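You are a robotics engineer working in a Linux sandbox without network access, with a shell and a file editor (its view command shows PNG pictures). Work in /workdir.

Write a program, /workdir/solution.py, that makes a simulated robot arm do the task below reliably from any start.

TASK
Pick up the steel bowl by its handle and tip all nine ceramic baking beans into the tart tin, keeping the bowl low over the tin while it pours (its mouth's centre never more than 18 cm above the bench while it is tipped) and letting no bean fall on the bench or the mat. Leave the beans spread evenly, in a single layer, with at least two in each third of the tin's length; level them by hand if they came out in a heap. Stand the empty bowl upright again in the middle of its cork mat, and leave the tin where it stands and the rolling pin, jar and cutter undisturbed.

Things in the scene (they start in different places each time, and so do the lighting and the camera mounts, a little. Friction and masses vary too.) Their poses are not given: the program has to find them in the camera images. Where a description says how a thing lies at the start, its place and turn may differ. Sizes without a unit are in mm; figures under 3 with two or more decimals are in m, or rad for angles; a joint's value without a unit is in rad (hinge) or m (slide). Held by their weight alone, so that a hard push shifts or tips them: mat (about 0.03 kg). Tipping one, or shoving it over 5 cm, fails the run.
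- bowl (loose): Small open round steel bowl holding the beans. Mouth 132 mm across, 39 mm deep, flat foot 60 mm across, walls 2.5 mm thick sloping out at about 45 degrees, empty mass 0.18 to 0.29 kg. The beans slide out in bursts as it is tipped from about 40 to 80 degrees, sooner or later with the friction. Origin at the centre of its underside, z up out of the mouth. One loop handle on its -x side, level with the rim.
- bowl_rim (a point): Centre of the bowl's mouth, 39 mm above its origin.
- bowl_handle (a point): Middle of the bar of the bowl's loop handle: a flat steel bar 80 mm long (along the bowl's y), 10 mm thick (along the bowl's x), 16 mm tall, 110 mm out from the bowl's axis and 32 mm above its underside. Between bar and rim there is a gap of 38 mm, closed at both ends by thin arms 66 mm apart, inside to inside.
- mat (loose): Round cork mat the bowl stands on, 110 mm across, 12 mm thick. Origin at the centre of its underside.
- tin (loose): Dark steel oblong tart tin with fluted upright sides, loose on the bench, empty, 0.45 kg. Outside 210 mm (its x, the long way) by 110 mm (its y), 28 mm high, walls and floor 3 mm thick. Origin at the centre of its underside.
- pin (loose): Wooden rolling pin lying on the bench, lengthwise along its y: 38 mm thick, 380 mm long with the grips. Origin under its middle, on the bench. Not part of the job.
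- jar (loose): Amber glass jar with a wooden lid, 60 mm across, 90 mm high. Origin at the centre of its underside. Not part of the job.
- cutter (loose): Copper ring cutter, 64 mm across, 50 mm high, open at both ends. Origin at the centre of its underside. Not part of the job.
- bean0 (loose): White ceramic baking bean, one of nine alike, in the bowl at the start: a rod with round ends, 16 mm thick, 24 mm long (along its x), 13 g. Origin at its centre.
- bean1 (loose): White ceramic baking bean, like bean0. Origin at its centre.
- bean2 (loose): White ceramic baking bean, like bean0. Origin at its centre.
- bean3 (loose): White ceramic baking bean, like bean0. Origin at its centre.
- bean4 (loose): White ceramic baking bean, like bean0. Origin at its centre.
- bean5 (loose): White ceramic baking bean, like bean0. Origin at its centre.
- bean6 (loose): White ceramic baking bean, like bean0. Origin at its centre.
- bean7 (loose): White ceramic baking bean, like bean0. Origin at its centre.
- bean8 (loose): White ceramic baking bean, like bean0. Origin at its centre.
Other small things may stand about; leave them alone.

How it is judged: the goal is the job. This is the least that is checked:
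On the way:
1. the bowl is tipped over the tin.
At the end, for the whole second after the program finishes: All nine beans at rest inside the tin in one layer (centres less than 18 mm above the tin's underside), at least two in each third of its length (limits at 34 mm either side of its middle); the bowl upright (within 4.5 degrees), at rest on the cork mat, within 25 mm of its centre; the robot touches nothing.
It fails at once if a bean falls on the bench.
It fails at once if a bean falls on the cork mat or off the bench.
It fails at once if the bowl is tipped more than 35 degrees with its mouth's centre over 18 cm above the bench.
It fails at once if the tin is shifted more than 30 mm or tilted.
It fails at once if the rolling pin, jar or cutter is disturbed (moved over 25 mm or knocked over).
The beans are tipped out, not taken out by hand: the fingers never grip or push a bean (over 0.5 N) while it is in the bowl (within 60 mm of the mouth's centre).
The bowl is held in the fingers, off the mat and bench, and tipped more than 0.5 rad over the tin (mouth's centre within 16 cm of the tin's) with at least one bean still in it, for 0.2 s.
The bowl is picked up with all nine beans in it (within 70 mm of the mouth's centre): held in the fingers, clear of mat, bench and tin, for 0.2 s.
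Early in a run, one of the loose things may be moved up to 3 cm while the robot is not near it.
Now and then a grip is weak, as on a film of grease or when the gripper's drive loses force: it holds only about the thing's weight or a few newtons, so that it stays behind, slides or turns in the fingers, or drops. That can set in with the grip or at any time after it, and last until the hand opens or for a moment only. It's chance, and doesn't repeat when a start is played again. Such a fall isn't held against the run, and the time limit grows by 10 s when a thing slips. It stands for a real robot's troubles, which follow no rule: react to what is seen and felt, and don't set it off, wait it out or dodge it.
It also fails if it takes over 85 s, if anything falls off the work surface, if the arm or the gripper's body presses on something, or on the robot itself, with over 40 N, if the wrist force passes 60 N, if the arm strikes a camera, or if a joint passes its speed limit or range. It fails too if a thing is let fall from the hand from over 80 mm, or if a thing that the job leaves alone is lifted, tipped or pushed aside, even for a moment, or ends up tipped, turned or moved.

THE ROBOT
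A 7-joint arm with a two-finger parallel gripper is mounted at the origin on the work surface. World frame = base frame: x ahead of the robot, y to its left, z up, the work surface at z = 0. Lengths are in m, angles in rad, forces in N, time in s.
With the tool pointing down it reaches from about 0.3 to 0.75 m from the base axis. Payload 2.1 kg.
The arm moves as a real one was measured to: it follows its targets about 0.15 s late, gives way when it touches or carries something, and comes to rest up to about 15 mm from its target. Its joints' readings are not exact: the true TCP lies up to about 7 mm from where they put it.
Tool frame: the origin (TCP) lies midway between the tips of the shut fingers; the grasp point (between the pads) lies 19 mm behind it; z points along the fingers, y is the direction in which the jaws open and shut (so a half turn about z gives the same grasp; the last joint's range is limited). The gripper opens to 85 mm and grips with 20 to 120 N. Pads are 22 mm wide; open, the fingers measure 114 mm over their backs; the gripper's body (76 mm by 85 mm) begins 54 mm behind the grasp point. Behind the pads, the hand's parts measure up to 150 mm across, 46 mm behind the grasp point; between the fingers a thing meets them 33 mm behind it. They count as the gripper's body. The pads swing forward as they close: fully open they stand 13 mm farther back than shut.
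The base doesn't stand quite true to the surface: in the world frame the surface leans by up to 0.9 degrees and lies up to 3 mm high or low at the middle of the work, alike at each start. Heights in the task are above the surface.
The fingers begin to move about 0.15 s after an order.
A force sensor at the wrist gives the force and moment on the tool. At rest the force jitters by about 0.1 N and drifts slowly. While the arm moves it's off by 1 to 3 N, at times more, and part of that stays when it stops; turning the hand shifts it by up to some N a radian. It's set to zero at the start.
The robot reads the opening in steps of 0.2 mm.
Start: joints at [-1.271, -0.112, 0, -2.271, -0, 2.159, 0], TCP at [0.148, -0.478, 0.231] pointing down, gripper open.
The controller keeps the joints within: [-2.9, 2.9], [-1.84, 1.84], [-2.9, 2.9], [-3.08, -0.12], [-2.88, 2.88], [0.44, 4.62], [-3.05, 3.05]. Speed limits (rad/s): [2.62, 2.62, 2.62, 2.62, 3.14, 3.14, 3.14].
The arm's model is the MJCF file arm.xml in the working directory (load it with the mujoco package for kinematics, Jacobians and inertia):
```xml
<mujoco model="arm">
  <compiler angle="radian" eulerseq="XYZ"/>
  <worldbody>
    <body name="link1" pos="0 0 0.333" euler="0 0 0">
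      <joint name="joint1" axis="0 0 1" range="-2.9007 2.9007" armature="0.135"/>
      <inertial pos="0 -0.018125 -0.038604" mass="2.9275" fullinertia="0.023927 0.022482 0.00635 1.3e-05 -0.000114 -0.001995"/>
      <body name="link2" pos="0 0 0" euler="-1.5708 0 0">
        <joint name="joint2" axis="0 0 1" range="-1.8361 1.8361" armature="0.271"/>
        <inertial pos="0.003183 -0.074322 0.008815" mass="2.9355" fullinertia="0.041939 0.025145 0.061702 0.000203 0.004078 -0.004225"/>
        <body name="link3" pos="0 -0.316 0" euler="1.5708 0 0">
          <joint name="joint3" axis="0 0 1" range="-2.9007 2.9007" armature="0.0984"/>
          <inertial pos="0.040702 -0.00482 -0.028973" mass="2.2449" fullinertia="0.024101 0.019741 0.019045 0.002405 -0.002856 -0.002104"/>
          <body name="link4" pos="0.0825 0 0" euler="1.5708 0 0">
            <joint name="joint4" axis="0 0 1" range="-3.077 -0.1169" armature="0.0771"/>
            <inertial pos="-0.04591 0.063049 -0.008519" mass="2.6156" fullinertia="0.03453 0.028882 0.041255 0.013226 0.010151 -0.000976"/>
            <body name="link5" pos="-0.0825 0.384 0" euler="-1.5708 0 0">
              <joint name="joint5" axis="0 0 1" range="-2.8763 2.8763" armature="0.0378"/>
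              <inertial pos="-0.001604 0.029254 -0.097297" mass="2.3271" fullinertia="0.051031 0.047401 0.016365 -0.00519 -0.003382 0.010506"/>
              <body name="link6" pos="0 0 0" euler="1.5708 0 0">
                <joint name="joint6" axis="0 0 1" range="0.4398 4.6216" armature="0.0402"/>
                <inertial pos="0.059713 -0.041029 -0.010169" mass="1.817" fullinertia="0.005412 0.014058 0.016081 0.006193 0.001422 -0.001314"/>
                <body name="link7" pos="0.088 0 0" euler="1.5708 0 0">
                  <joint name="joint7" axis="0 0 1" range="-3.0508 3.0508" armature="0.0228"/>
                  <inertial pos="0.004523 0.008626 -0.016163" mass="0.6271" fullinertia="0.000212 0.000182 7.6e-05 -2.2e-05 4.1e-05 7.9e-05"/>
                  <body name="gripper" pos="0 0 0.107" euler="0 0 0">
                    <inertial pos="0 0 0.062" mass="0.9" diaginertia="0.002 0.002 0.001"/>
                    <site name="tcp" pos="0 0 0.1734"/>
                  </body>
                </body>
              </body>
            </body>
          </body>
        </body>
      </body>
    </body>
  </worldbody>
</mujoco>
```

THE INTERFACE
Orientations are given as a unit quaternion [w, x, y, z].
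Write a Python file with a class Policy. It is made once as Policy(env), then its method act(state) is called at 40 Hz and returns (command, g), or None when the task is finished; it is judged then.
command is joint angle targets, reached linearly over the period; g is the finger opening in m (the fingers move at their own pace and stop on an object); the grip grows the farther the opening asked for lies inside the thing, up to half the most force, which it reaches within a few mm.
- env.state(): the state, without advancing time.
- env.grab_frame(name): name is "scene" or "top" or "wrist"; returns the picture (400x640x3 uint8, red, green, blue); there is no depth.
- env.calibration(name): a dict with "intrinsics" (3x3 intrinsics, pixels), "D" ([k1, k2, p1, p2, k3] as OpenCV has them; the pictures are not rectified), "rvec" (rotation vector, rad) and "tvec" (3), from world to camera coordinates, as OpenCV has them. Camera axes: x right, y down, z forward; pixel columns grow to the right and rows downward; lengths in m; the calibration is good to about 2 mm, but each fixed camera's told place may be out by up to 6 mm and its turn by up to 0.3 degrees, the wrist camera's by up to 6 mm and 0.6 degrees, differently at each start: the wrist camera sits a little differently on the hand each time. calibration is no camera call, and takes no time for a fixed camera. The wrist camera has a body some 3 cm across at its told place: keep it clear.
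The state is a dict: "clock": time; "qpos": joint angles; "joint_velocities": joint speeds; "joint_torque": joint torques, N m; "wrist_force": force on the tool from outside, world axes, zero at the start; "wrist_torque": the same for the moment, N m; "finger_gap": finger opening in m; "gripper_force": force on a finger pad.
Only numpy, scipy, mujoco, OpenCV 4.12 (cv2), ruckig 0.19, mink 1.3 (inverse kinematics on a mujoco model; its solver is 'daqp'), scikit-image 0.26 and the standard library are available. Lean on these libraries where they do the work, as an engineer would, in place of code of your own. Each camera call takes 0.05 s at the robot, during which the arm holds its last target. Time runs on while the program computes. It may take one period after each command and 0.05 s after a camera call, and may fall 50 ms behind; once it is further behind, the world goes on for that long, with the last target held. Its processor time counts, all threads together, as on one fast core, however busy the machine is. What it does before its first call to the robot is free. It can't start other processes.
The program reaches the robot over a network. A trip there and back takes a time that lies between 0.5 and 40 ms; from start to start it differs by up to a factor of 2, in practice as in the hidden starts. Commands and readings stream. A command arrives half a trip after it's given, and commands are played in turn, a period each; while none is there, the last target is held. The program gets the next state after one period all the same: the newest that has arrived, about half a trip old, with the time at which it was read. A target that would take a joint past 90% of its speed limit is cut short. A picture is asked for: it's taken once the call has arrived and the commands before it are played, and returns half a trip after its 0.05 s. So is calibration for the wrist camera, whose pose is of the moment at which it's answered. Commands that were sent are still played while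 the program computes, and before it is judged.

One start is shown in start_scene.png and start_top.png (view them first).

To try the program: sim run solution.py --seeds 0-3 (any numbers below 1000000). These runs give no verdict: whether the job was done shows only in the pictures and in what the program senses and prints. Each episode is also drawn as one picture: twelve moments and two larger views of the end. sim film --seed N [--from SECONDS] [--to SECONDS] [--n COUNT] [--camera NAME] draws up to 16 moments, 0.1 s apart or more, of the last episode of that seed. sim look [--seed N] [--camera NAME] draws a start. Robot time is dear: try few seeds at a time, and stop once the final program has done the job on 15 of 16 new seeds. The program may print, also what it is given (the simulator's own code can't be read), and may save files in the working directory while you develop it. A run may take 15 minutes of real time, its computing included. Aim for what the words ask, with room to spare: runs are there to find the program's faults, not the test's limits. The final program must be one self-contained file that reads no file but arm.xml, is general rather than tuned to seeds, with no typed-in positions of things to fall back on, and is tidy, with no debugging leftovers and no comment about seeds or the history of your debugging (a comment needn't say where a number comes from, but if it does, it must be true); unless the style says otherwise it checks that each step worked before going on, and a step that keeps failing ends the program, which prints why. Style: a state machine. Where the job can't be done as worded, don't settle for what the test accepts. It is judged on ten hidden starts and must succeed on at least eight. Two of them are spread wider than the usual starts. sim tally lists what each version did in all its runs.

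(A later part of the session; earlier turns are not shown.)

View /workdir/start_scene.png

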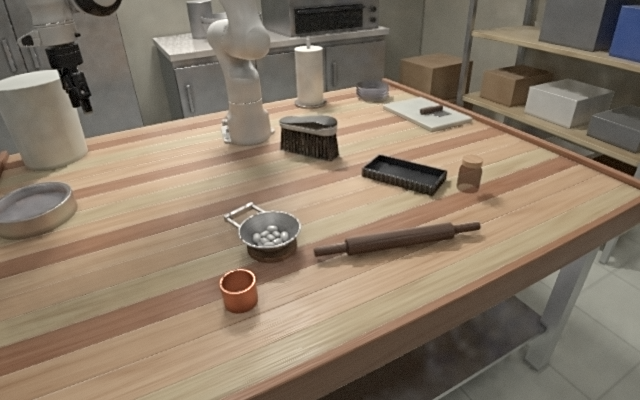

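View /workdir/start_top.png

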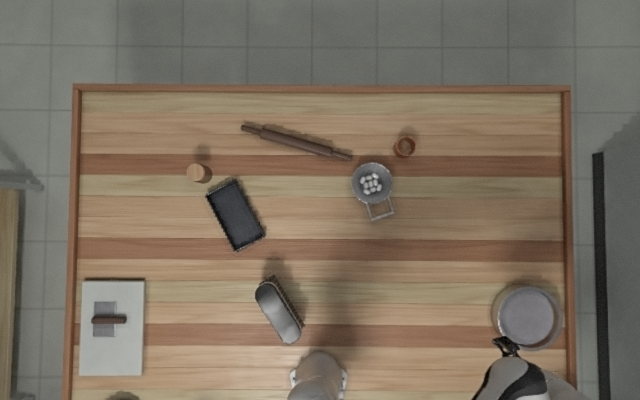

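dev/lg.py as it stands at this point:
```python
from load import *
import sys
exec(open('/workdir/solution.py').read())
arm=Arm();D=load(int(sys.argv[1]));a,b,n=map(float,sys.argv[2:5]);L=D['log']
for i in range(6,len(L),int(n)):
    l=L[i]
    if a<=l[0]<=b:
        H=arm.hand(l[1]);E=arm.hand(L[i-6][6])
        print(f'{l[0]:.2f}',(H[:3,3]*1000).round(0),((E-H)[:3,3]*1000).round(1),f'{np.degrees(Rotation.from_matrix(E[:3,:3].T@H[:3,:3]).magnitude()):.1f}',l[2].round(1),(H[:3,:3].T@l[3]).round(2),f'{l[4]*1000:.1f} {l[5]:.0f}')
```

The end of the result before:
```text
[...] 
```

```bash
cd /workdir/dev && echo RUN8; python lg.py 8 35.6 40 4; echo RUN11; python lg.py 11 35.3 40 4
```

```bash
cd /workdir/dev && echo RUN14; python lg.py 14 40.6 45.5 4; echo RUN9; python lg.py 9 55.4 60 4
```

```text
RUN8
RUN11
Traceback (most recent call last):
  File "/workdir/dev/lg.py", line 4, in <module>
    arm=Arm();D=load(int(sys.argv[1]));a,b,n=map(float,sys.argv[2:5]);L=D['log']
  File "<string>", line 402, in __init__
ValueError: ParseXML: Error opening file 'arm.xml'
Traceback (most recent call last):
  File "/workdir/dev/lg.py", line 4, in <module>
    arm=Arm();D=load(int(sys.argv[1]));a,b,n=map(float,sys.argv[2:5]);L=D['log']
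  File "<string>", line 402, in __init__
ValueError: ParseXML: Error opening file 'arm.xml'
```

```text
RUN14
RUN9
Traceback (most recent call last):
  File "/workdir/dev/lg.py", line 4, in <module>
    arm=Arm();D=load(int(sys.argv[1]));a,b,n=map(float,sys.argv[2:5]);L=D['log']
  File "<string>", line 402, in __init__
ValueError: ParseXML: Error opening file 'arm.xml'
Traceback (most recent call last):
  File "/workdir/dev/lg.py", line 4, in <module>
    arm=Arm();D=load(int(sys.argv[1]));a,b,n=map(float,sys.argv[2:5]);L=D['log']
  File "<string>", line 402, in __init__
ValueError: ParseXML: Error opening file 'arm.xml'
```

```bash
cd /workdir && echo RUN8; python dev/lg.py 8 35.6 40 4; echo RUN11; python dev/lg.py 11 35.3 40 4
```

```bash
cd /workdir && echo RUN14; python dev/lg.py 14 40.6 45.5 4; echo RUN9; python dev/lg.py 9 55.4 60 4
```

```text
RUN8
35.75 [ 682. -218.   38.] [ 0.6  0.6 -1.5] 0.4 [-0.1 -0.4  0.1] [ 0.01  0.01 -0.01] 31.7 0
35.85 [ 682. -217.   38.] [ 0.5  0.4 -1.5] 0.4 [-0.  -0.3  0.2] [ 0.02 -0.   -0.01] 31.7 0
35.95 [ 682. -217.   38.] [ 0.6  0.4 -1.5] 0.4 [-0.1 -0.2  0.5] [ 0.01 -0.01 -0.01] 31.7 0
36.05 [ 682. -217.   37.] [ 0.2  0.5 -1.1] 0.3 [ 0.  -0.3  0.6] [ 0.02  0.01 -0.01] 31.7 0
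36.15 [ 683. -218.   34.] [-0.2  0.6 -0. ] 0.3 [-0.1 -0.4  0.7] [ 0.01  0.01 -0.01] 31.7 0
36.25 [ 683. -218.   29.] [-0.2  0.5  1. ] 0.3 [-0.5 -0.3  0.2] [ 0.01 -0.   -0.01] 31.7 0
36.35 [ 683. -218.   24.] [-0.1  0.1  1.2] 0.2 [ 0.  -0.3  0. ] [ 0.01 -0.   -0.02] 31.7 0
36.45 [ 683. -217.   20.] [ 0.1 -0.3  1. ] 0.2 [-0.  -0.8 -0.4] [ 0.01 -0.   -0.02] 31.7 0
36.55 [ 682. -217.   15.] [ 0.3 -0.6  0.6] 0.2 [-0.  -0.2  0.1] [ 0.    0.   -0.01] 31.7 0
36.65 [ 682. -217.   11.] [ 0.5 -0.8  0.2] 0.1 [ 0.3 -0.8  0.1] [ 0.02  0.   -0.01] 31.7 0
36.75 [ 682. -217.    9.] [ 0.7 -1.  -0.2] 0.1 [-1.7  0.5  7.8] [-0.46 -0.42  0.02] 31.7 5
36.85 [ 682. -217.    9.] [ 0.2 -0.9 -2.1] 0.1 [-0.2 -0.4  0.2] [-0.02 -0.   -0.02] 31.7 0
36.95 [ 682. -217.    9.] [-0.5  0.2 -0.4] 0.1 [-0.3 -0.3  0.4] [-0.   -0.   -0.01] 31.7 0
37.05 [ 682. -218.    9.] [-0.5  0.5 -0.6] 0.1 [-1.  -1.8  4.5] [-0.57  0.21 -0.01] 23.4 2
37.15 [ 683. -218.   10.] [-0.8  0.8 -1.1] 0.1 [-0.2 -0.5  1.2] [-0.02  0.09 -0.  ] 13.9 59
37.25 [ 683. -218.   10.] [-0.8  0.7 -1. ] 0.1 [-0.1 -0.6  1.2] [-0.06  0.1  -0.01] 13.9 59
37.35 [ 683. -218.   11.] [-0.8  0.6 -0.5] 0.1 [-0.4 -0.1 -0.9] [-0.01 -0.01 -0.01] 13.9 59
37.45 [ 685. -219.   17.] [-1.3  0.8  1.1] 0.2 [ 0.3 -0.   0.3] [ 0.03  0.02 -0.01] 13.9 59
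37.55 [ 686. -218.   22.] [-1.9  0.6  3.3] 0.3 [-0.2 -0.5  0.6] [-0.03  0.02 -0.01] 13.9 59
37.65 [ 692. -216.   23.] [-3.5 -0.3  3.2] 0.4 [-1.2 -0.5 -0.4] [-0.08 -0.04 -0.  ] 13.9 59
37.75 [ 704. -214.   25.] [-2.1 -1.1  1.8] 0.7 [ 0.5  0.2 -0.6] [ 0.05  0.01 -0.  ] 13.9 59
37.85 [ 714. -212.   27.] [-0.5 -1.2 -0.1] 0.9 [ 0.7 -0.3  0.1] [ 0.08  0.01 -0.02] 13.9 59
37.95 [ 719. -212.   28.] [ 0.8 -0.5 -1.1] 1.0 [0.5 0.3 0. ] [ 0.07  0.02 -0.01] 13.9 59
38.05 [ 721. -213.   27.] [ 1.4  0.5 -0.8] 0.9 [-0.1 -0.4 -0.1] [ 0.05  0.06 -0.01] 13.9 59
38.15 [ 721. -213.   27.] [1.8 0.5 0. ] 0.7 [-0.7 -0.3 -0.2] [-0.02 -0.01 -0.02] 13.9 59
38.25 [ 721. -213.   26.] [1.9 0.5 0.2] 0.6 [-0.3 -0.4 -0.2] [ 0.    0.   -0.02] 13.9 59
38.35 [ 721. -213.   26.] [1.5 0.6 0.4] 0.5 [-0.  -0.1  0.2] [ 0.01  0.01 -0.01] 13.9 59
38.45 [ 722. -213.   24.] [1.2 0.7 0.8] 0.4 [-0.2 -0.5  0.4] [ 0.02  0.01 -0.01] 13.9 59
38.55 [ 721. -213.   20.] [1.3 0.6 1.2] 0.3 [-0.  -0.3  0.5] [ 0.02  0.01 -0.01] 13.9 59
38.65 [ 721. -213.   16.] [1.5 0.3 0.9] 0.4 [-0.2 -0.3  0. ] [ 0.02  0.02 -0.01] 13.9 59
38.75 [ 721. -213.   12.] [1.4 0.1 0.4] 0.4 [-0.2 -0.1 -0.7] [ 0.02  0.02 -0.01] 13.9 59
38.85 [ 722. -213.   11.] [ 0.9  0.1 -1.4] 0.3 [ 0.1 -0.2  0.5] [ 0.05  0.06 -0.  ] 13.9 59
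38.95 [ 722. -213.   11.] [-0.5  0.  -0.2] 0.1 [-0.1  0.  -0.1] [ 0.03  0.01 -0.  ] 13.9 59
39.05 [ 722. -213.   11.] [-0.4  0.1 -0.2] 0.1 [ 0.  -0.1 -0. ] [0.01 0.01 0.  ] 13.9 59
39.15 [ 722. -213.   11.] [-0.5  0.  -0.2] 0.1 [-0.  -0.2  0.2] [ 0.02  0.01 -0.  ] 22.2 0
39.25 [ 722. -213.   11.] [-0.4  0.1 -0.2] 0.1 [-0.3 -0.2  0.1] [0.02 0.02 0.  ] 31.7 0
39.35 [ 722. -213.   11.] [-0.5  0.  -0.1] 0.1 [-0.2 -0.2  0.1] [ 0.02  0.02 -0.01] 31.7 0
39.45 [ 722. -213.   12.] [-0.8  0.2 -0. ] 0.2 [-0.3 -0.5 -0.6] [ 0.02  0.01 -0.01] 31.7 0
39.55 [ 723. -214.   18.] [-1.7  0.6 -0.6] 0.2 [-0.4 -1.  -1.2] [ 0.02  0.   -0.02] 31.7 0
39.65 [ 723. -214.   31.] [-2.1  0.9 -1.6] 0.3 [-0.1 -0.  -1.6] [ 0.03 -0.   -0.01] 31.7 0
39.75 [ 722. -218.   49.] [-1.8  2.7 -1.6] 0.3 [ 1.6  2.1 -0.2] [ 0.2  -0.13 -0.  ] 31.7 0
39.85 [ 715. -233.   65.] [-1.3  4.2 -1.2] 0.6 [-0.9  0.9 -0.6] [ 0.06 -0.02 -0.  ] 31.7 0
39.95 [ 705. -252.   80.] [-0.8  4.6 -0.6] 0.6 [-0.9  0.6 -1.1] [ 0.02  0.01 -0.01] 31.7 0
RUN11
35.31 [471. 214.  32.] [ 1.3 -0.6  0.6] 0.2 [-0.5 -0.2 -0.1] [ 0.01 -0.03 -0.  ] 33.7 0
35.41 [471. 214.  32.] [ 1.3 -0.4  0.6] 0.2 [-0.2  0.1  0. ] [ 0.01 -0.02  0.  ] 33.7 0
35.51 [471. 214.  32.] [ 1.3 -0.4  0.4] 0.2 [-0.3  0.   0.1] [ 0.02 -0.02  0.01] 33.7 0
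35.61 [471. 214.  31.] [1.3 0.  0.2] 0.1 [-0.5  0.   0.3] [ 0.01 -0.04 -0.01] 33.7 0
35.71 [471. 214.  28.] [0.7 0.3 0.3] 0.1 [ 0.  -0.1  0.5] [ 0.01 -0.02  0.  ] 33.7 0
35.81 [472. 214.  24.] [0.1 0.4 0.7] 0.2 [0.1 0.  0.1] [ 0.02 -0.03  0.  ] 33.7 0
35.91 [472. 214.  19.] [-0.2  0.4  0.8] 0.2 [-0.1  0.5  0. ] [ 0.01 -0.02 -0.  ] 33.7 0
36.01 [472. 214.  14.] [-0.2  0.3  0.9] 0.2 [0.1 0.3 0. ] [ 0.02 -0.03  0.  ] 33.7 0
36.11 [472. 214.   9.] [-0.1  0.2  0.8] 0.2 [-0.   0.2 -0.2] [ 0.01 -0.03  0.  ] 33.7 0
36.21 [472. 214.   6.] [-0.   0.2  0.8] 0.2 [-0.3  0.   0. ] [ 0.01 -0.03  0.  ] 33.7 0
36.31 [472. 213.   4.] [0.2 0.2 0.7] 0.2 [-0.2  0.2 -0.3] [ 0.01 -0.02  0.  ] 33.7 0
36.41 [472. 213.   4.] [ 0.1  0.2 -0. ] 0.2 [-1.2 -0.4  1.8] [-0.23 -0.25  0.03] 33.7 1
36.51 [472. 213.   4.] [-0.1 -0.1 -0.1] 0.0 [-1.2 -0.3  1.8] [-0.23 -0.22  0.01] 33.7 1
36.61 [473. 213.   4.] [-0.7  0.2 -0.6] 0.1 [-0.7 -1.2  3.7] [-0.42 -0.01  0.02] 26.7 1
36.71 [473. 213.   5.] [-1.3  0.4 -1.2] 0.2 [ 0.   0.5 -0. ] [ 0.06 -0.01 -0.01] 19.3 59
36.81 [473. 213.   5.] [-1.2  0.4 -1.1] 0.2 [-0.3  0.2  1.1] [ 0.08 -0.06 -0.  ] 19.3 59
36.91 [473. 213.   5.] [-1.3  0.4 -0.3] 0.2 [-0.5  0.  -0.8] [-0.01 -0.07  0.  ] 19.3 59
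37.01 [475. 214.  10.] [-2.1  0.1  1.4] 0.3 [-0.4 -0.4 -0.4] [ 0.01 -0.03 -0.  ] 19.3 59
37.11 [476. 214.  16.] [-2.1  0.1  3.6] 0.2 [ 0.4 -0.9  0.4] [-0.02 -0.02  0.  ] 19.3 59
37.21 [476. 218.  19.] [-2.  -1.   4.4] 0.2 [-0.9 -0.6 -0.2] [-0.08 -0.08  0.  ] 19.3 59
37.31 [482. 225.  20.] [-1.  -1.3  3.4] 0.2 [0.5 1.1 0. ] [ 0.08 -0.02  0.01] 19.3 59
37.41 [486. 230.  22.] [-0.2 -0.9  1.7] 0.2 [ 0.4  0.7 -0.1] [ 0.07 -0.01  0.01] 19.3 59
37.51 [488. 232.  23.] [-0.3 -0.3  0.1] 0.2 [0.4 0.  0.2] [ 0.02  0.01 -0.  ] 19.3 59
37.61 [489. 232.  23.] [-0.4 -0.1 -0.2] 0.2 [-0.3 -0.1 -0.5] [-0.   -0.05  0.  ] 19.3 59
37.71 [489. 232.  23.] [-0.3 -0.1 -0.2] 0.2 [-0.1  0.  -0.2] [ 0.02 -0.01 -0.  ] 19.3 59
37.81 [488. 232.  23.] [-0.2 -0.1 -0.1] 0.2 [-0.1  0.1  0.2] [ 0.03 -0.02  0.01] 19.3 59
37.91 [487. 231.  21.] [0.9 0.3 0.4] 0.1 [-0.   0.3  0.1] [ 0.02 -0.03  0.01] 19.3 59
38.01 [486. 231.  18.] [2.2 0.8 1. ] 0.3 [-0.2 -0.1  0. ] [ 0.01 -0.05  0.  ] 19.3 59
38.11 [486. 231.  13.] [2.  0.8 0.9] 0.4 [-0.2  0.  -0.5] [ 0.02 -0.03  0.  ] 19.3 59
38.21 [487. 231.  10.] [1.4 0.4 0.2] 0.3 [ 0.3 -0.1 -0.4] [ 0.03 -0.01  0.  ] 19.3 59
38.31 [487. 231.   7.] [ 1.   0.2 -0.5] 0.3 [-0.3  0.3 -0.4] [ 0.02 -0.02 -0.  ] 19.3 59
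38.41 [487. 231.   6.] [ 0.9  0.2 -1. ] 0.2 [-0.3  0.3 -0.4] [ 0.02 -0.02 -0.01] 19.3 59
38.51 [487. 231.   6.] [ 0.9  0.2 -1.4] 0.2 [-0.2 -0.3 -0.4] [ 0.01 -0.03  0.  ] 19.3 59
38.61 [487. 231.   6.] [ 0.9  0.2 -1.5] 0.2 [-0.1 -0.1 -0. ] [ 0.02 -0.02 -0.  ] 19.3 59
38.71 [487. 231.   6.] [ 0.9  0.2 -1.4] 0.2 [-0.  -0.2 -0.2] [ 0.02 -0.01 -0.01] 19.3 59
38.81 [487. 231.   6.] [ 0.9  0.3 -1.4] 0.2 [ 0.  -0.2 -0.1] [ 0.02 -0.02 -0.  ] 22.9 2
38.91 [487. 231.   6.] [ 0.8  0.4 -1.4] 0.2 [-0.4 -0.   0. ] [ 0.01 -0.02  0.  ] 33.5 0
39.01 [488. 231.   6.] [ 0.6  0.3 -1.3] 0.2 [-0.2 -0.1 -0.1] [ 0.03 -0.02  0.  ] 33.7 0
39.11 [488. 231.   6.] [ 0.6  0.3 -0.8] 0.2 [-0.4  0.1 -0.2] [ 0.   -0.04  0.  ] 33.7 0
39.21 [489. 231.   9.] [-1.2 -0.4  0.1] 0.2 [-0.1  0.1 -0.8] [ 0.02 -0.03  0.  ] 33.7 0
39.31 [491. 232.  19.] [-3.3 -1.2  0.8] 0.4 [-0.3  0.  -1.6] [ 0.02 -0.04  0.  ] 33.7 0
39.41 [493. 230.  35.] [-4.6 -0.1  1.5] 0.5 [-1.1  2.   0.2] [ 0.15 -0.16  0.01] 33.7 0
39.51 [500. 219.  53.] [-4.6  1.6  2.1] 0.7 [-0.6  0.7  0.1] [ 0.07 -0.11  0.  ] 33.7 0
39.61 [509. 202.  68.] [-3.7  2.   2.3] 0.8 [-0.2  0.2 -0.3] [ 0.01 -0.03  0.  ] 33.7 0
39.71 [518. 187.  84.] [-2.3  1.2  2.6] 0.7 [-1.  -0.2 -0.3] [ 0.01 -0.03  0.01] 33.7 0
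39.81 [527. 174.  99.] [-0.8 -0.6  3.1] 0.6 [-0.9 -0.2  0.3] [-0.01  0.   -0.  ] 33.7 0
39.91 [533. 164. 110.] [ 0.5 -2.3  3.8] 0.5 [-0.2 -0.1  0.3] [-0.01  0.02 -0.  ] 33.7 0
```

```text
RUN14
40.70 [ 424. -248.   37.] [ 0.8 -1.  -0.6] 0.2 [ 0.1 -0.   0.3] [ 0.01  0.01 -0.01] 33.7 0
40.80 [ 424. -248.   37.] [ 0.8 -0.9 -0.7] 0.2 [-0.2 -0.2  0.3] [ 0.01  0.01 -0.  ] 33.7 0
40.90 [ 424. -248.   36.] [ 0.4 -0.4 -0.8] 0.3 [-0.1 -0.1  0.8] [0.01 0.   0.01] 33.7 0
41.00 [ 425. -248.   34.] [-0.6  0.5 -0.3] 0.3 [-0.2 -0.1  0.9] [0.01 0.02 0.  ] 33.7 0
41.10 [ 424. -248.   31.] [-1.1  1.1  0.7] 0.3 [-0.1 -0.   0.5] [ 0.01 -0.01 -0.  ] 33.7 0
41.20 [ 424. -247.   26.] [-1.   1.3  1.7] 0.1 [ 0.1 -0.   0.5] [0.02 0.01 0.  ] 33.7 0
41.30 [ 424. -247.   20.] [-0.5  0.9  2.2] 0.1 [-0.3 -0.3  0.3] [0.02 0.   0.  ] 33.7 0
41.40 [ 423. -247.   15.] [-0.3  0.4  1.9] 0.1 [ 0.  -0.2 -0.1] [ 0.02 -0.    0.01] 33.7 0
41.50 [ 423. -247.   11.] [0.1 0.1 1.5] 0.1 [-0.1  0.1  0.3] [ 0.01 -0.    0.  ] 33.7 0
41.60 [ 423. -247.    8.] [ 0.4 -0.   1.2] 0.1 [ 0.  -0.3  0.1] [0.01 0.   0.01] 33.7 0
41.70 [ 423. -247.    7.] [ 0.2  0.1 -0.1] 0.1 [-0.9  0.1  1.9] [-0.22 -0.26  0.02] 33.7 1
41.80 [ 423. -247.    7.] [-0.3  0.2 -0.2] 0.0 [-1.3  0.5  2. ] [-0.21 -0.27  0.03] 33.7 1
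41.90 [ 423. -247.    7.] [-0.3  0.5 -0.4] 0.1 [-2.6 -0.2  8.2] [-0.73 -0.31  0.03] 29.0 5
42.00 [ 423. -248.    8.] [-0.7  1.2 -1.4] 0.2 [ 0.2 -0.2  1. ] [0.06 0.05 0.  ] 19.0 59
42.10 [ 423. -248.    8.] [-0.6  1.1 -1.2] 0.2 [ 0.4 -0.1  2. ] [0.1  0.04 0.  ] 19.0 60
42.20 [ 424. -248.    9.] [-0.8  1.2 -0.6] 0.2 [-0.3 -0.2 -0.8] [-0.01 -0.02  0.  ] 19.0 59
42.30 [ 425. -249.   13.] [-1.2  1.5  1. ] 0.3 [-0.3 -0.5 -0.4] [ 0.01 -0.    0.  ] 19.0 59
42.40 [ 425. -248.   19.] [-1.1  1.   3.7] 0.3 [-0.6  0.4  0.7] [-0.02 -0.05  0.01] 19.0 59
42.50 [ 430. -250.   21.] [-2.6  1.8  5. ] 0.3 [-1.3  0.8 -0.4] [-0.09 -0.15  0.01] 19.0 59
42.60 [ 443. -257.   22.] [-2.8  1.8  4. ] 0.3 [ 0.  -0.9  0.1] [ 0.03  0.02 -0.  ] 19.0 59
42.70 [ 458. -265.   24.] [-2.4  1.5  2.2] 0.3 [-0.7  0.5 -0.2] [ 0.01 -0.01  0.01] 19.0 59
42.80 [ 472. -272.   26.] [-2.7  1.2  0.1] 0.3 [-0.1  0.2 -0.2] [ 0.02  0.01 -0.  ] 19.0 59
42.90 [ 486. -279.   28.] [-2.3  0.3 -0.8] 0.2 [-0.4  0.2  0.9] [0.02 0.01 0.  ] 19.0 59
43.00 [ 499. -285.   28.] [-1.4 -0.7 -0.5] 0.2 [-0.8 -0.3  0.4] [0.03 0.02 0.  ] 19.0 59
43.10 [ 510. -291.   27.] [-0.3 -1.3  0.1] 0.2 [ 0.4 -0.4 -0.2] [0.04 0.04 0.01] 19.0 59
43.20 [ 518. -296.   27.] [ 0.5 -1.5  0.4] 0.3 [ 0.2 -0.5 -0.1] [ 0.04  0.06 -0.  ] 19.0 59
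43.30 [ 522. -298.   27.] [ 0.9 -1.4  0.4] 0.3 [ 0.3 -0.1  0.1] [0.04 0.05 0.  ] 19.0 59
43.40 [ 523. -299.   27.] [ 1.  -1.3  0.2] 0.3 [-0.3 -0.3  0.4] [0.01 0.02 0.  ] 19.0 59
43.50 [ 523. -299.   27.] [ 1.1 -1.3  0.2] 0.3 [ 0.  -0.5  0.2] [0.01 0.03 0.01] 19.0 59
43.60 [ 523. -299.   27.] [ 1.2 -1.2  0.1] 0.3 [-0.3 -0.4  0.1] [0.   0.   0.01] 19.0 59
43.70 [ 523. -299.   27.] [ 1.1 -1.   0.1] 0.2 [-0.2 -0.5  0.4] [ 0.01  0.   -0.  ] 19.0 59
43.80 [ 523. -300.   24.] [ 1.2 -0.7  0.4] 0.1 [-0.3 -0.2  0.2] [ 0.01  0.01 -0.  ] 19.0 59
43.90 [ 523. -300.   20.] [ 1.6 -0.6  0.6] 0.3 [-0.4 -0.3 -0.1] [0.01 0.02 0.  ] 19.0 59
44.00 [ 523. -300.   16.] [ 1.5 -0.6  0.3] 0.4 [-0.3 -0.2 -0.4] [ 0.02  0.02 -0.  ] 19.0 59
44.10 [ 523. -300.   12.] [ 1.2 -0.8 -0.3] 0.4 [ 0.  -0.2 -0.3] [0.01 0.01 0.  ] 19.0 59
44.20 [ 524. -300.   11.] [ 1.  -1.  -1.1] 0.3 [-0.2 -0.2 -0.1] [0.02 0.01 0.  ] 19.0 59
44.30 [ 524. -300.   11.] [ 0.9 -1.1 -1.9] 0.3 [-0.3 -0.4  0.3] [0.02 0.02 0.  ] 19.0 59
44.40 [ 524. -300.   11.] [ 0.9 -1.  -2. ] 0.3 [-0.3 -0.1  0.1] [ 0.01 -0.    0.01] 19.0 59
44.50 [ 524. -300.   11.] [ 0.9 -1.  -2. ] 0.3 [-0.4 -0.3  0. ] [0.01 0.01 0.  ] 19.0 59
44.60 [ 524. -300.   10.] [ 0.7 -0.8 -1.9] 0.2 [-0.3 -0.1  0.4] [0.01 0.01 0.  ] 19.0 59
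44.70 [ 524. -300.   10.] [ 0.6 -0.7 -1.6] 0.2 [-0.2 -0.2  0.3] [ 0.02  0.01 -0.  ] 31.2 0
44.80 [ 524. -300.   10.] [ 0.6 -0.6 -1.2] 0.2 [-0.  -0.4  0.4] [0.02 0.01 0.  ] 33.7 0
44.90 [ 524. -300.   10.] [ 0.7 -0.6 -0.9] 0.2 [-0.1 -0.3  0.4] [0.01 0.01 0.  ] 33.7 0
45.00 [ 524. -301.   11.] [ 0.1 -0.2 -0.4] 0.1 [-0.4 -0.3 -1. ] [ 0.   -0.02  0.  ] 33.7 0
45.10 [ 526. -303.   18.] [-2.   1.7 -0.2] 0.4 [ 0.3  0.1 -0.8] [0.03 0.   0.01] 33.7 0
45.20 [ 527. -305.   32.] [-2.4  3.7 -0.5] 0.6 [ 0.3 -0.3 -0.8] [ 0.06  0.02 -0.  ] 33.7 0
45.30 [ 520. -307.   51.] [-0.3  4.7 -0.1] 1.6 [2.1 0.5 1.9] [ 0.22 -0.01 -0.  ] 33.7 0
45.40 [ 504. -313.   67.] [1.  4.5 0.6] 2.2 [0.3 0.9 1.1] [ 0.03 -0.01  0.  ] 33.7 0
45.50 [ 485. -319.   84.] [2.2 4.3 0.7] 2.3 [0.4 0.1 0.7] [0.03 0.01 0.  ] 33.7 0
RUN9
55.52 [517. 139.  37.] [ 1.   0.  -1.1] 0.4 [-0.9 -0.6 -0.1] [ 0.04 -0.09  0.04] 32.9 0
55.62 [517. 139.  37.] [ 1.1  0.1 -0.9] 0.4 [-0.9 -0.8  0.1] [ 0.04 -0.1   0.04] 32.9 0
55.72 [517. 139.  36.] [ 0.9  0.2 -0.7] 0.4 [-1.2 -0.3  0.2] [ 0.05 -0.1   0.04] 32.9 0
55.82 [517. 139.  34.] [ 0.2  0.5 -0.1] 0.3 [-1.1 -0.4  0.5] [ 0.04 -0.1   0.05] 32.9 0
55.92 [517. 139.  30.] [-0.3  1.2  0.5] 0.2 [-0.8 -0.5  0.6] [ 0.04 -0.1   0.04] 32.9 0
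56.02 [517. 139.  25.] [-0.7  1.6  0.6] 0.2 [-1.  -0.   0.4] [ 0.04 -0.11  0.04] 32.9 0
56.12 [518. 139.  21.] [-1.1  1.3  0.4] 0.1 [-1.  -0.6  0.3] [ 0.04 -0.11  0.04] 32.9 0
56.22 [518. 140.  16.] [-1.1  0.5  0.3] 0.1 [-0.8 -0.5  0.1] [ 0.04 -0.09  0.03] 32.9 0
56.32 [518. 140.  11.] [-0.7 -0.1  0.6] 0.1 [-0.7 -0.8  0.4] [ 0.05 -0.1   0.03] 32.9 0
56.42 [517. 140.   7.] [-0.2  0.1  0.8] 0.2 [-1.1 -0.6 -0.2] [ 0.04 -0.1   0.04] 32.9 0
56.52 [517. 140.   5.] [-0.   0.3  0.8] 0.2 [-1.  -0.4  0.1] [ 0.05 -0.09  0.04] 32.9 0
56.62 [517. 140.   5.] [-0.1  0.3  0.1] 0.2 [-2.3 -0.5  2.3] [ 0.28 -0.36  0.07] 32.9 1
56.72 [517. 140.   5.] [-0. -0. -0.] 0.0 [-2.3 -0.5  2.4] [ 0.24 -0.38  0.06] 32.9 1
56.82 [518. 140.   5.] [-1.   0.1 -0.5] 0.1 [ 0.4 -1.4  1.4] [-0.4  -0.03  0.04] 25.7 1
56.92 [519. 140.   6.] [-1.9  0.1 -1.1] 0.2 [-1.5 -0.7  0.4] [ 0.08 -0.16  0.03] 19.2 59
57.02 [519. 140.   6.] [-1.9  0.  -1. ] 0.2 [-1.  -0.7  0.4] [ 0.04 -0.11  0.04] 19.2 59
57.12 [519. 140.   6.] [-2.   0.  -0.4] 0.2 [-1.  -0.7 -0.4] [ 0.06 -0.11  0.04] 19.2 59
57.22 [519. 140.   8.] [-2.2 -0.1  1.3] 0.2 [-1.3 -0.4 -1.1] [ 0.05 -0.1   0.04] 19.2 59
57.32 [519. 140.  14.] [-2.1 -0.4  2.9] 0.2 [-0.2 -0.4 -0.4] [ 0.01 -0.05  0.04] 19.2 59
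57.42 [513. 141.  20.] [-0.4 -0.7  4.6] 0.1 [ 1.2 -0.2  1.1] [-0.07  0.04  0.04] 19.2 59
57.52 [496. 139.  20.] [ 1.1 -0.9  4.5] 0.3 [-0.8 -1.   0.3] [ 0.03 -0.06  0.04] 19.2 59
57.62 [480. 138.  20.] [ 1.2 -1.2  3.8] 0.4 [-0.5 -0.9  0.4] [ 0.03 -0.04  0.04] 19.2 59
57.72 [465. 136.  21.] [ 0.7 -1.3  2.6] 0.4 [-1.1 -0.7 -0.1] [ 0.06 -0.11  0.03] 19.2 59
57.82 [452. 135.  22.] [-0.2 -1.1  1.5] 0.4 [-1.7 -0.9 -0.6] [ 0.07 -0.15  0.04] 19.2 59
57.92 [443. 134.  23.] [-1.6 -0.9  0.6] 0.3 [-1.3 -0.5 -0.2] [ 0.08 -0.14  0.03] 19.2 59
58.02 [439. 133.  23.] [-2.5 -0.8  0.2] 0.2 [-1.5 -0.8 -0.2] [ 0.06 -0.12  0.04] 19.2 59
58.12 [438. 133.  23.] [-2.8 -0.7  0.2] 0.3 [-1.  -0.4 -0.4] [ 0.05 -0.1   0.04] 19.2 59
58.22 [438. 133.  23.] [-2.9 -0.7  0.2] 0.3 [-1.  -0.4 -0.1] [ 0.05 -0.09  0.04] 19.2 59
58.32 [437. 133.  23.] [-2.5 -0.6  0.3] 0.3 [-0.6 -0.3 -0.2] [ 0.04 -0.09  0.04] 19.2 59
58.42 [437. 133.  23.] [-1.7 -0.5  0.2] 0.2 [-1.  -0.4  0.1] [ 0.04 -0.08  0.04] 19.2 59
58.52 [436. 132.  21.] [-1.1 -0.3 -0.2] 0.2 [-1.  -0.6  0.1] [ 0.05 -0.1   0.05] 19.2 59
58.62 [436. 132.  18.] [-1.   0.1 -0.5] 0.1 [-0.7 -0.3  0.4] [ 0.04 -0.09  0.04] 19.2 59
58.72 [436. 131.  13.] [-0.7  0.6 -0.5] 0.1 [-1.7 -0.9  2. ] [ 0.2  -0.14  0.04] 19.2 60
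58.82 [436. 131.   9.] [-0.5  0.8 -1.1] 0.1 [-1.  -0.8 -0.4] [ 0.04 -0.1   0.04] 19.2 59
58.92 [435. 131.   7.] [-0.1  1.1 -1.1] 0.1 [-1.  -0.5 -0.3] [ 0.06 -0.09  0.03] 19.2 59
59.02 [435. 130.   6.] [ 0.6  1.4 -0.8] 0.1 [-1.2 -0.7 -0.5] [ 0.07 -0.11  0.04] 19.2 59
59.12 [435. 130.   6.] [ 0.6  1.3 -0.9] 0.1 [-1.1 -0.4 -0.2] [ 0.04 -0.09  0.03] 19.2 59
59.22 [435. 131.   6.] [ 0.6  1.2 -0.9] 0.1 [-0.8 -0.3  0.1] [ 0.03 -0.08  0.03] 19.2 59
59.32 [435. 131.   6.] [ 0.6  1.2 -0.9] 0.1 [-1.  -0.6 -0.2] [ 0.05 -0.1   0.03] 19.2 59
59.42 [435. 131.   6.] [ 0.6  1.2 -0.9] 0.1 [-0.8 -0.5  0.2] [ 0.05 -0.09  0.04] 30.0 0
59.52 [435. 131.   6.] [ 0.6  1.1 -0.9] 0.1 [-0.9 -0.8 -0. ] [ 0.06 -0.09  0.04] 32.9 0
59.62 [435. 131.   6.] [ 0.7  1.  -0.7] 0.1 [-0.8 -0.6  0.1] [ 0.05 -0.09  0.03] 32.9 0
59.72 [435. 132.   7.] [-0.2  0.2 -0.4] 0.2 [-1.1 -0.7 -1. ] [ 0.04 -0.13  0.03] 32.9 0
59.82 [437. 133.  14.] [-2.1 -1.8 -0.1] 0.5 [-1.3 -0.6 -2. ] [ 0.07 -0.1   0.04] 32.9 0
59.92 [438. 135.  28.] [-2.7 -3.3  0.2] 0.5 [-1.8 -1.2 -0.6] [ 0.03 -0.12  0.04] 32.9 0
```

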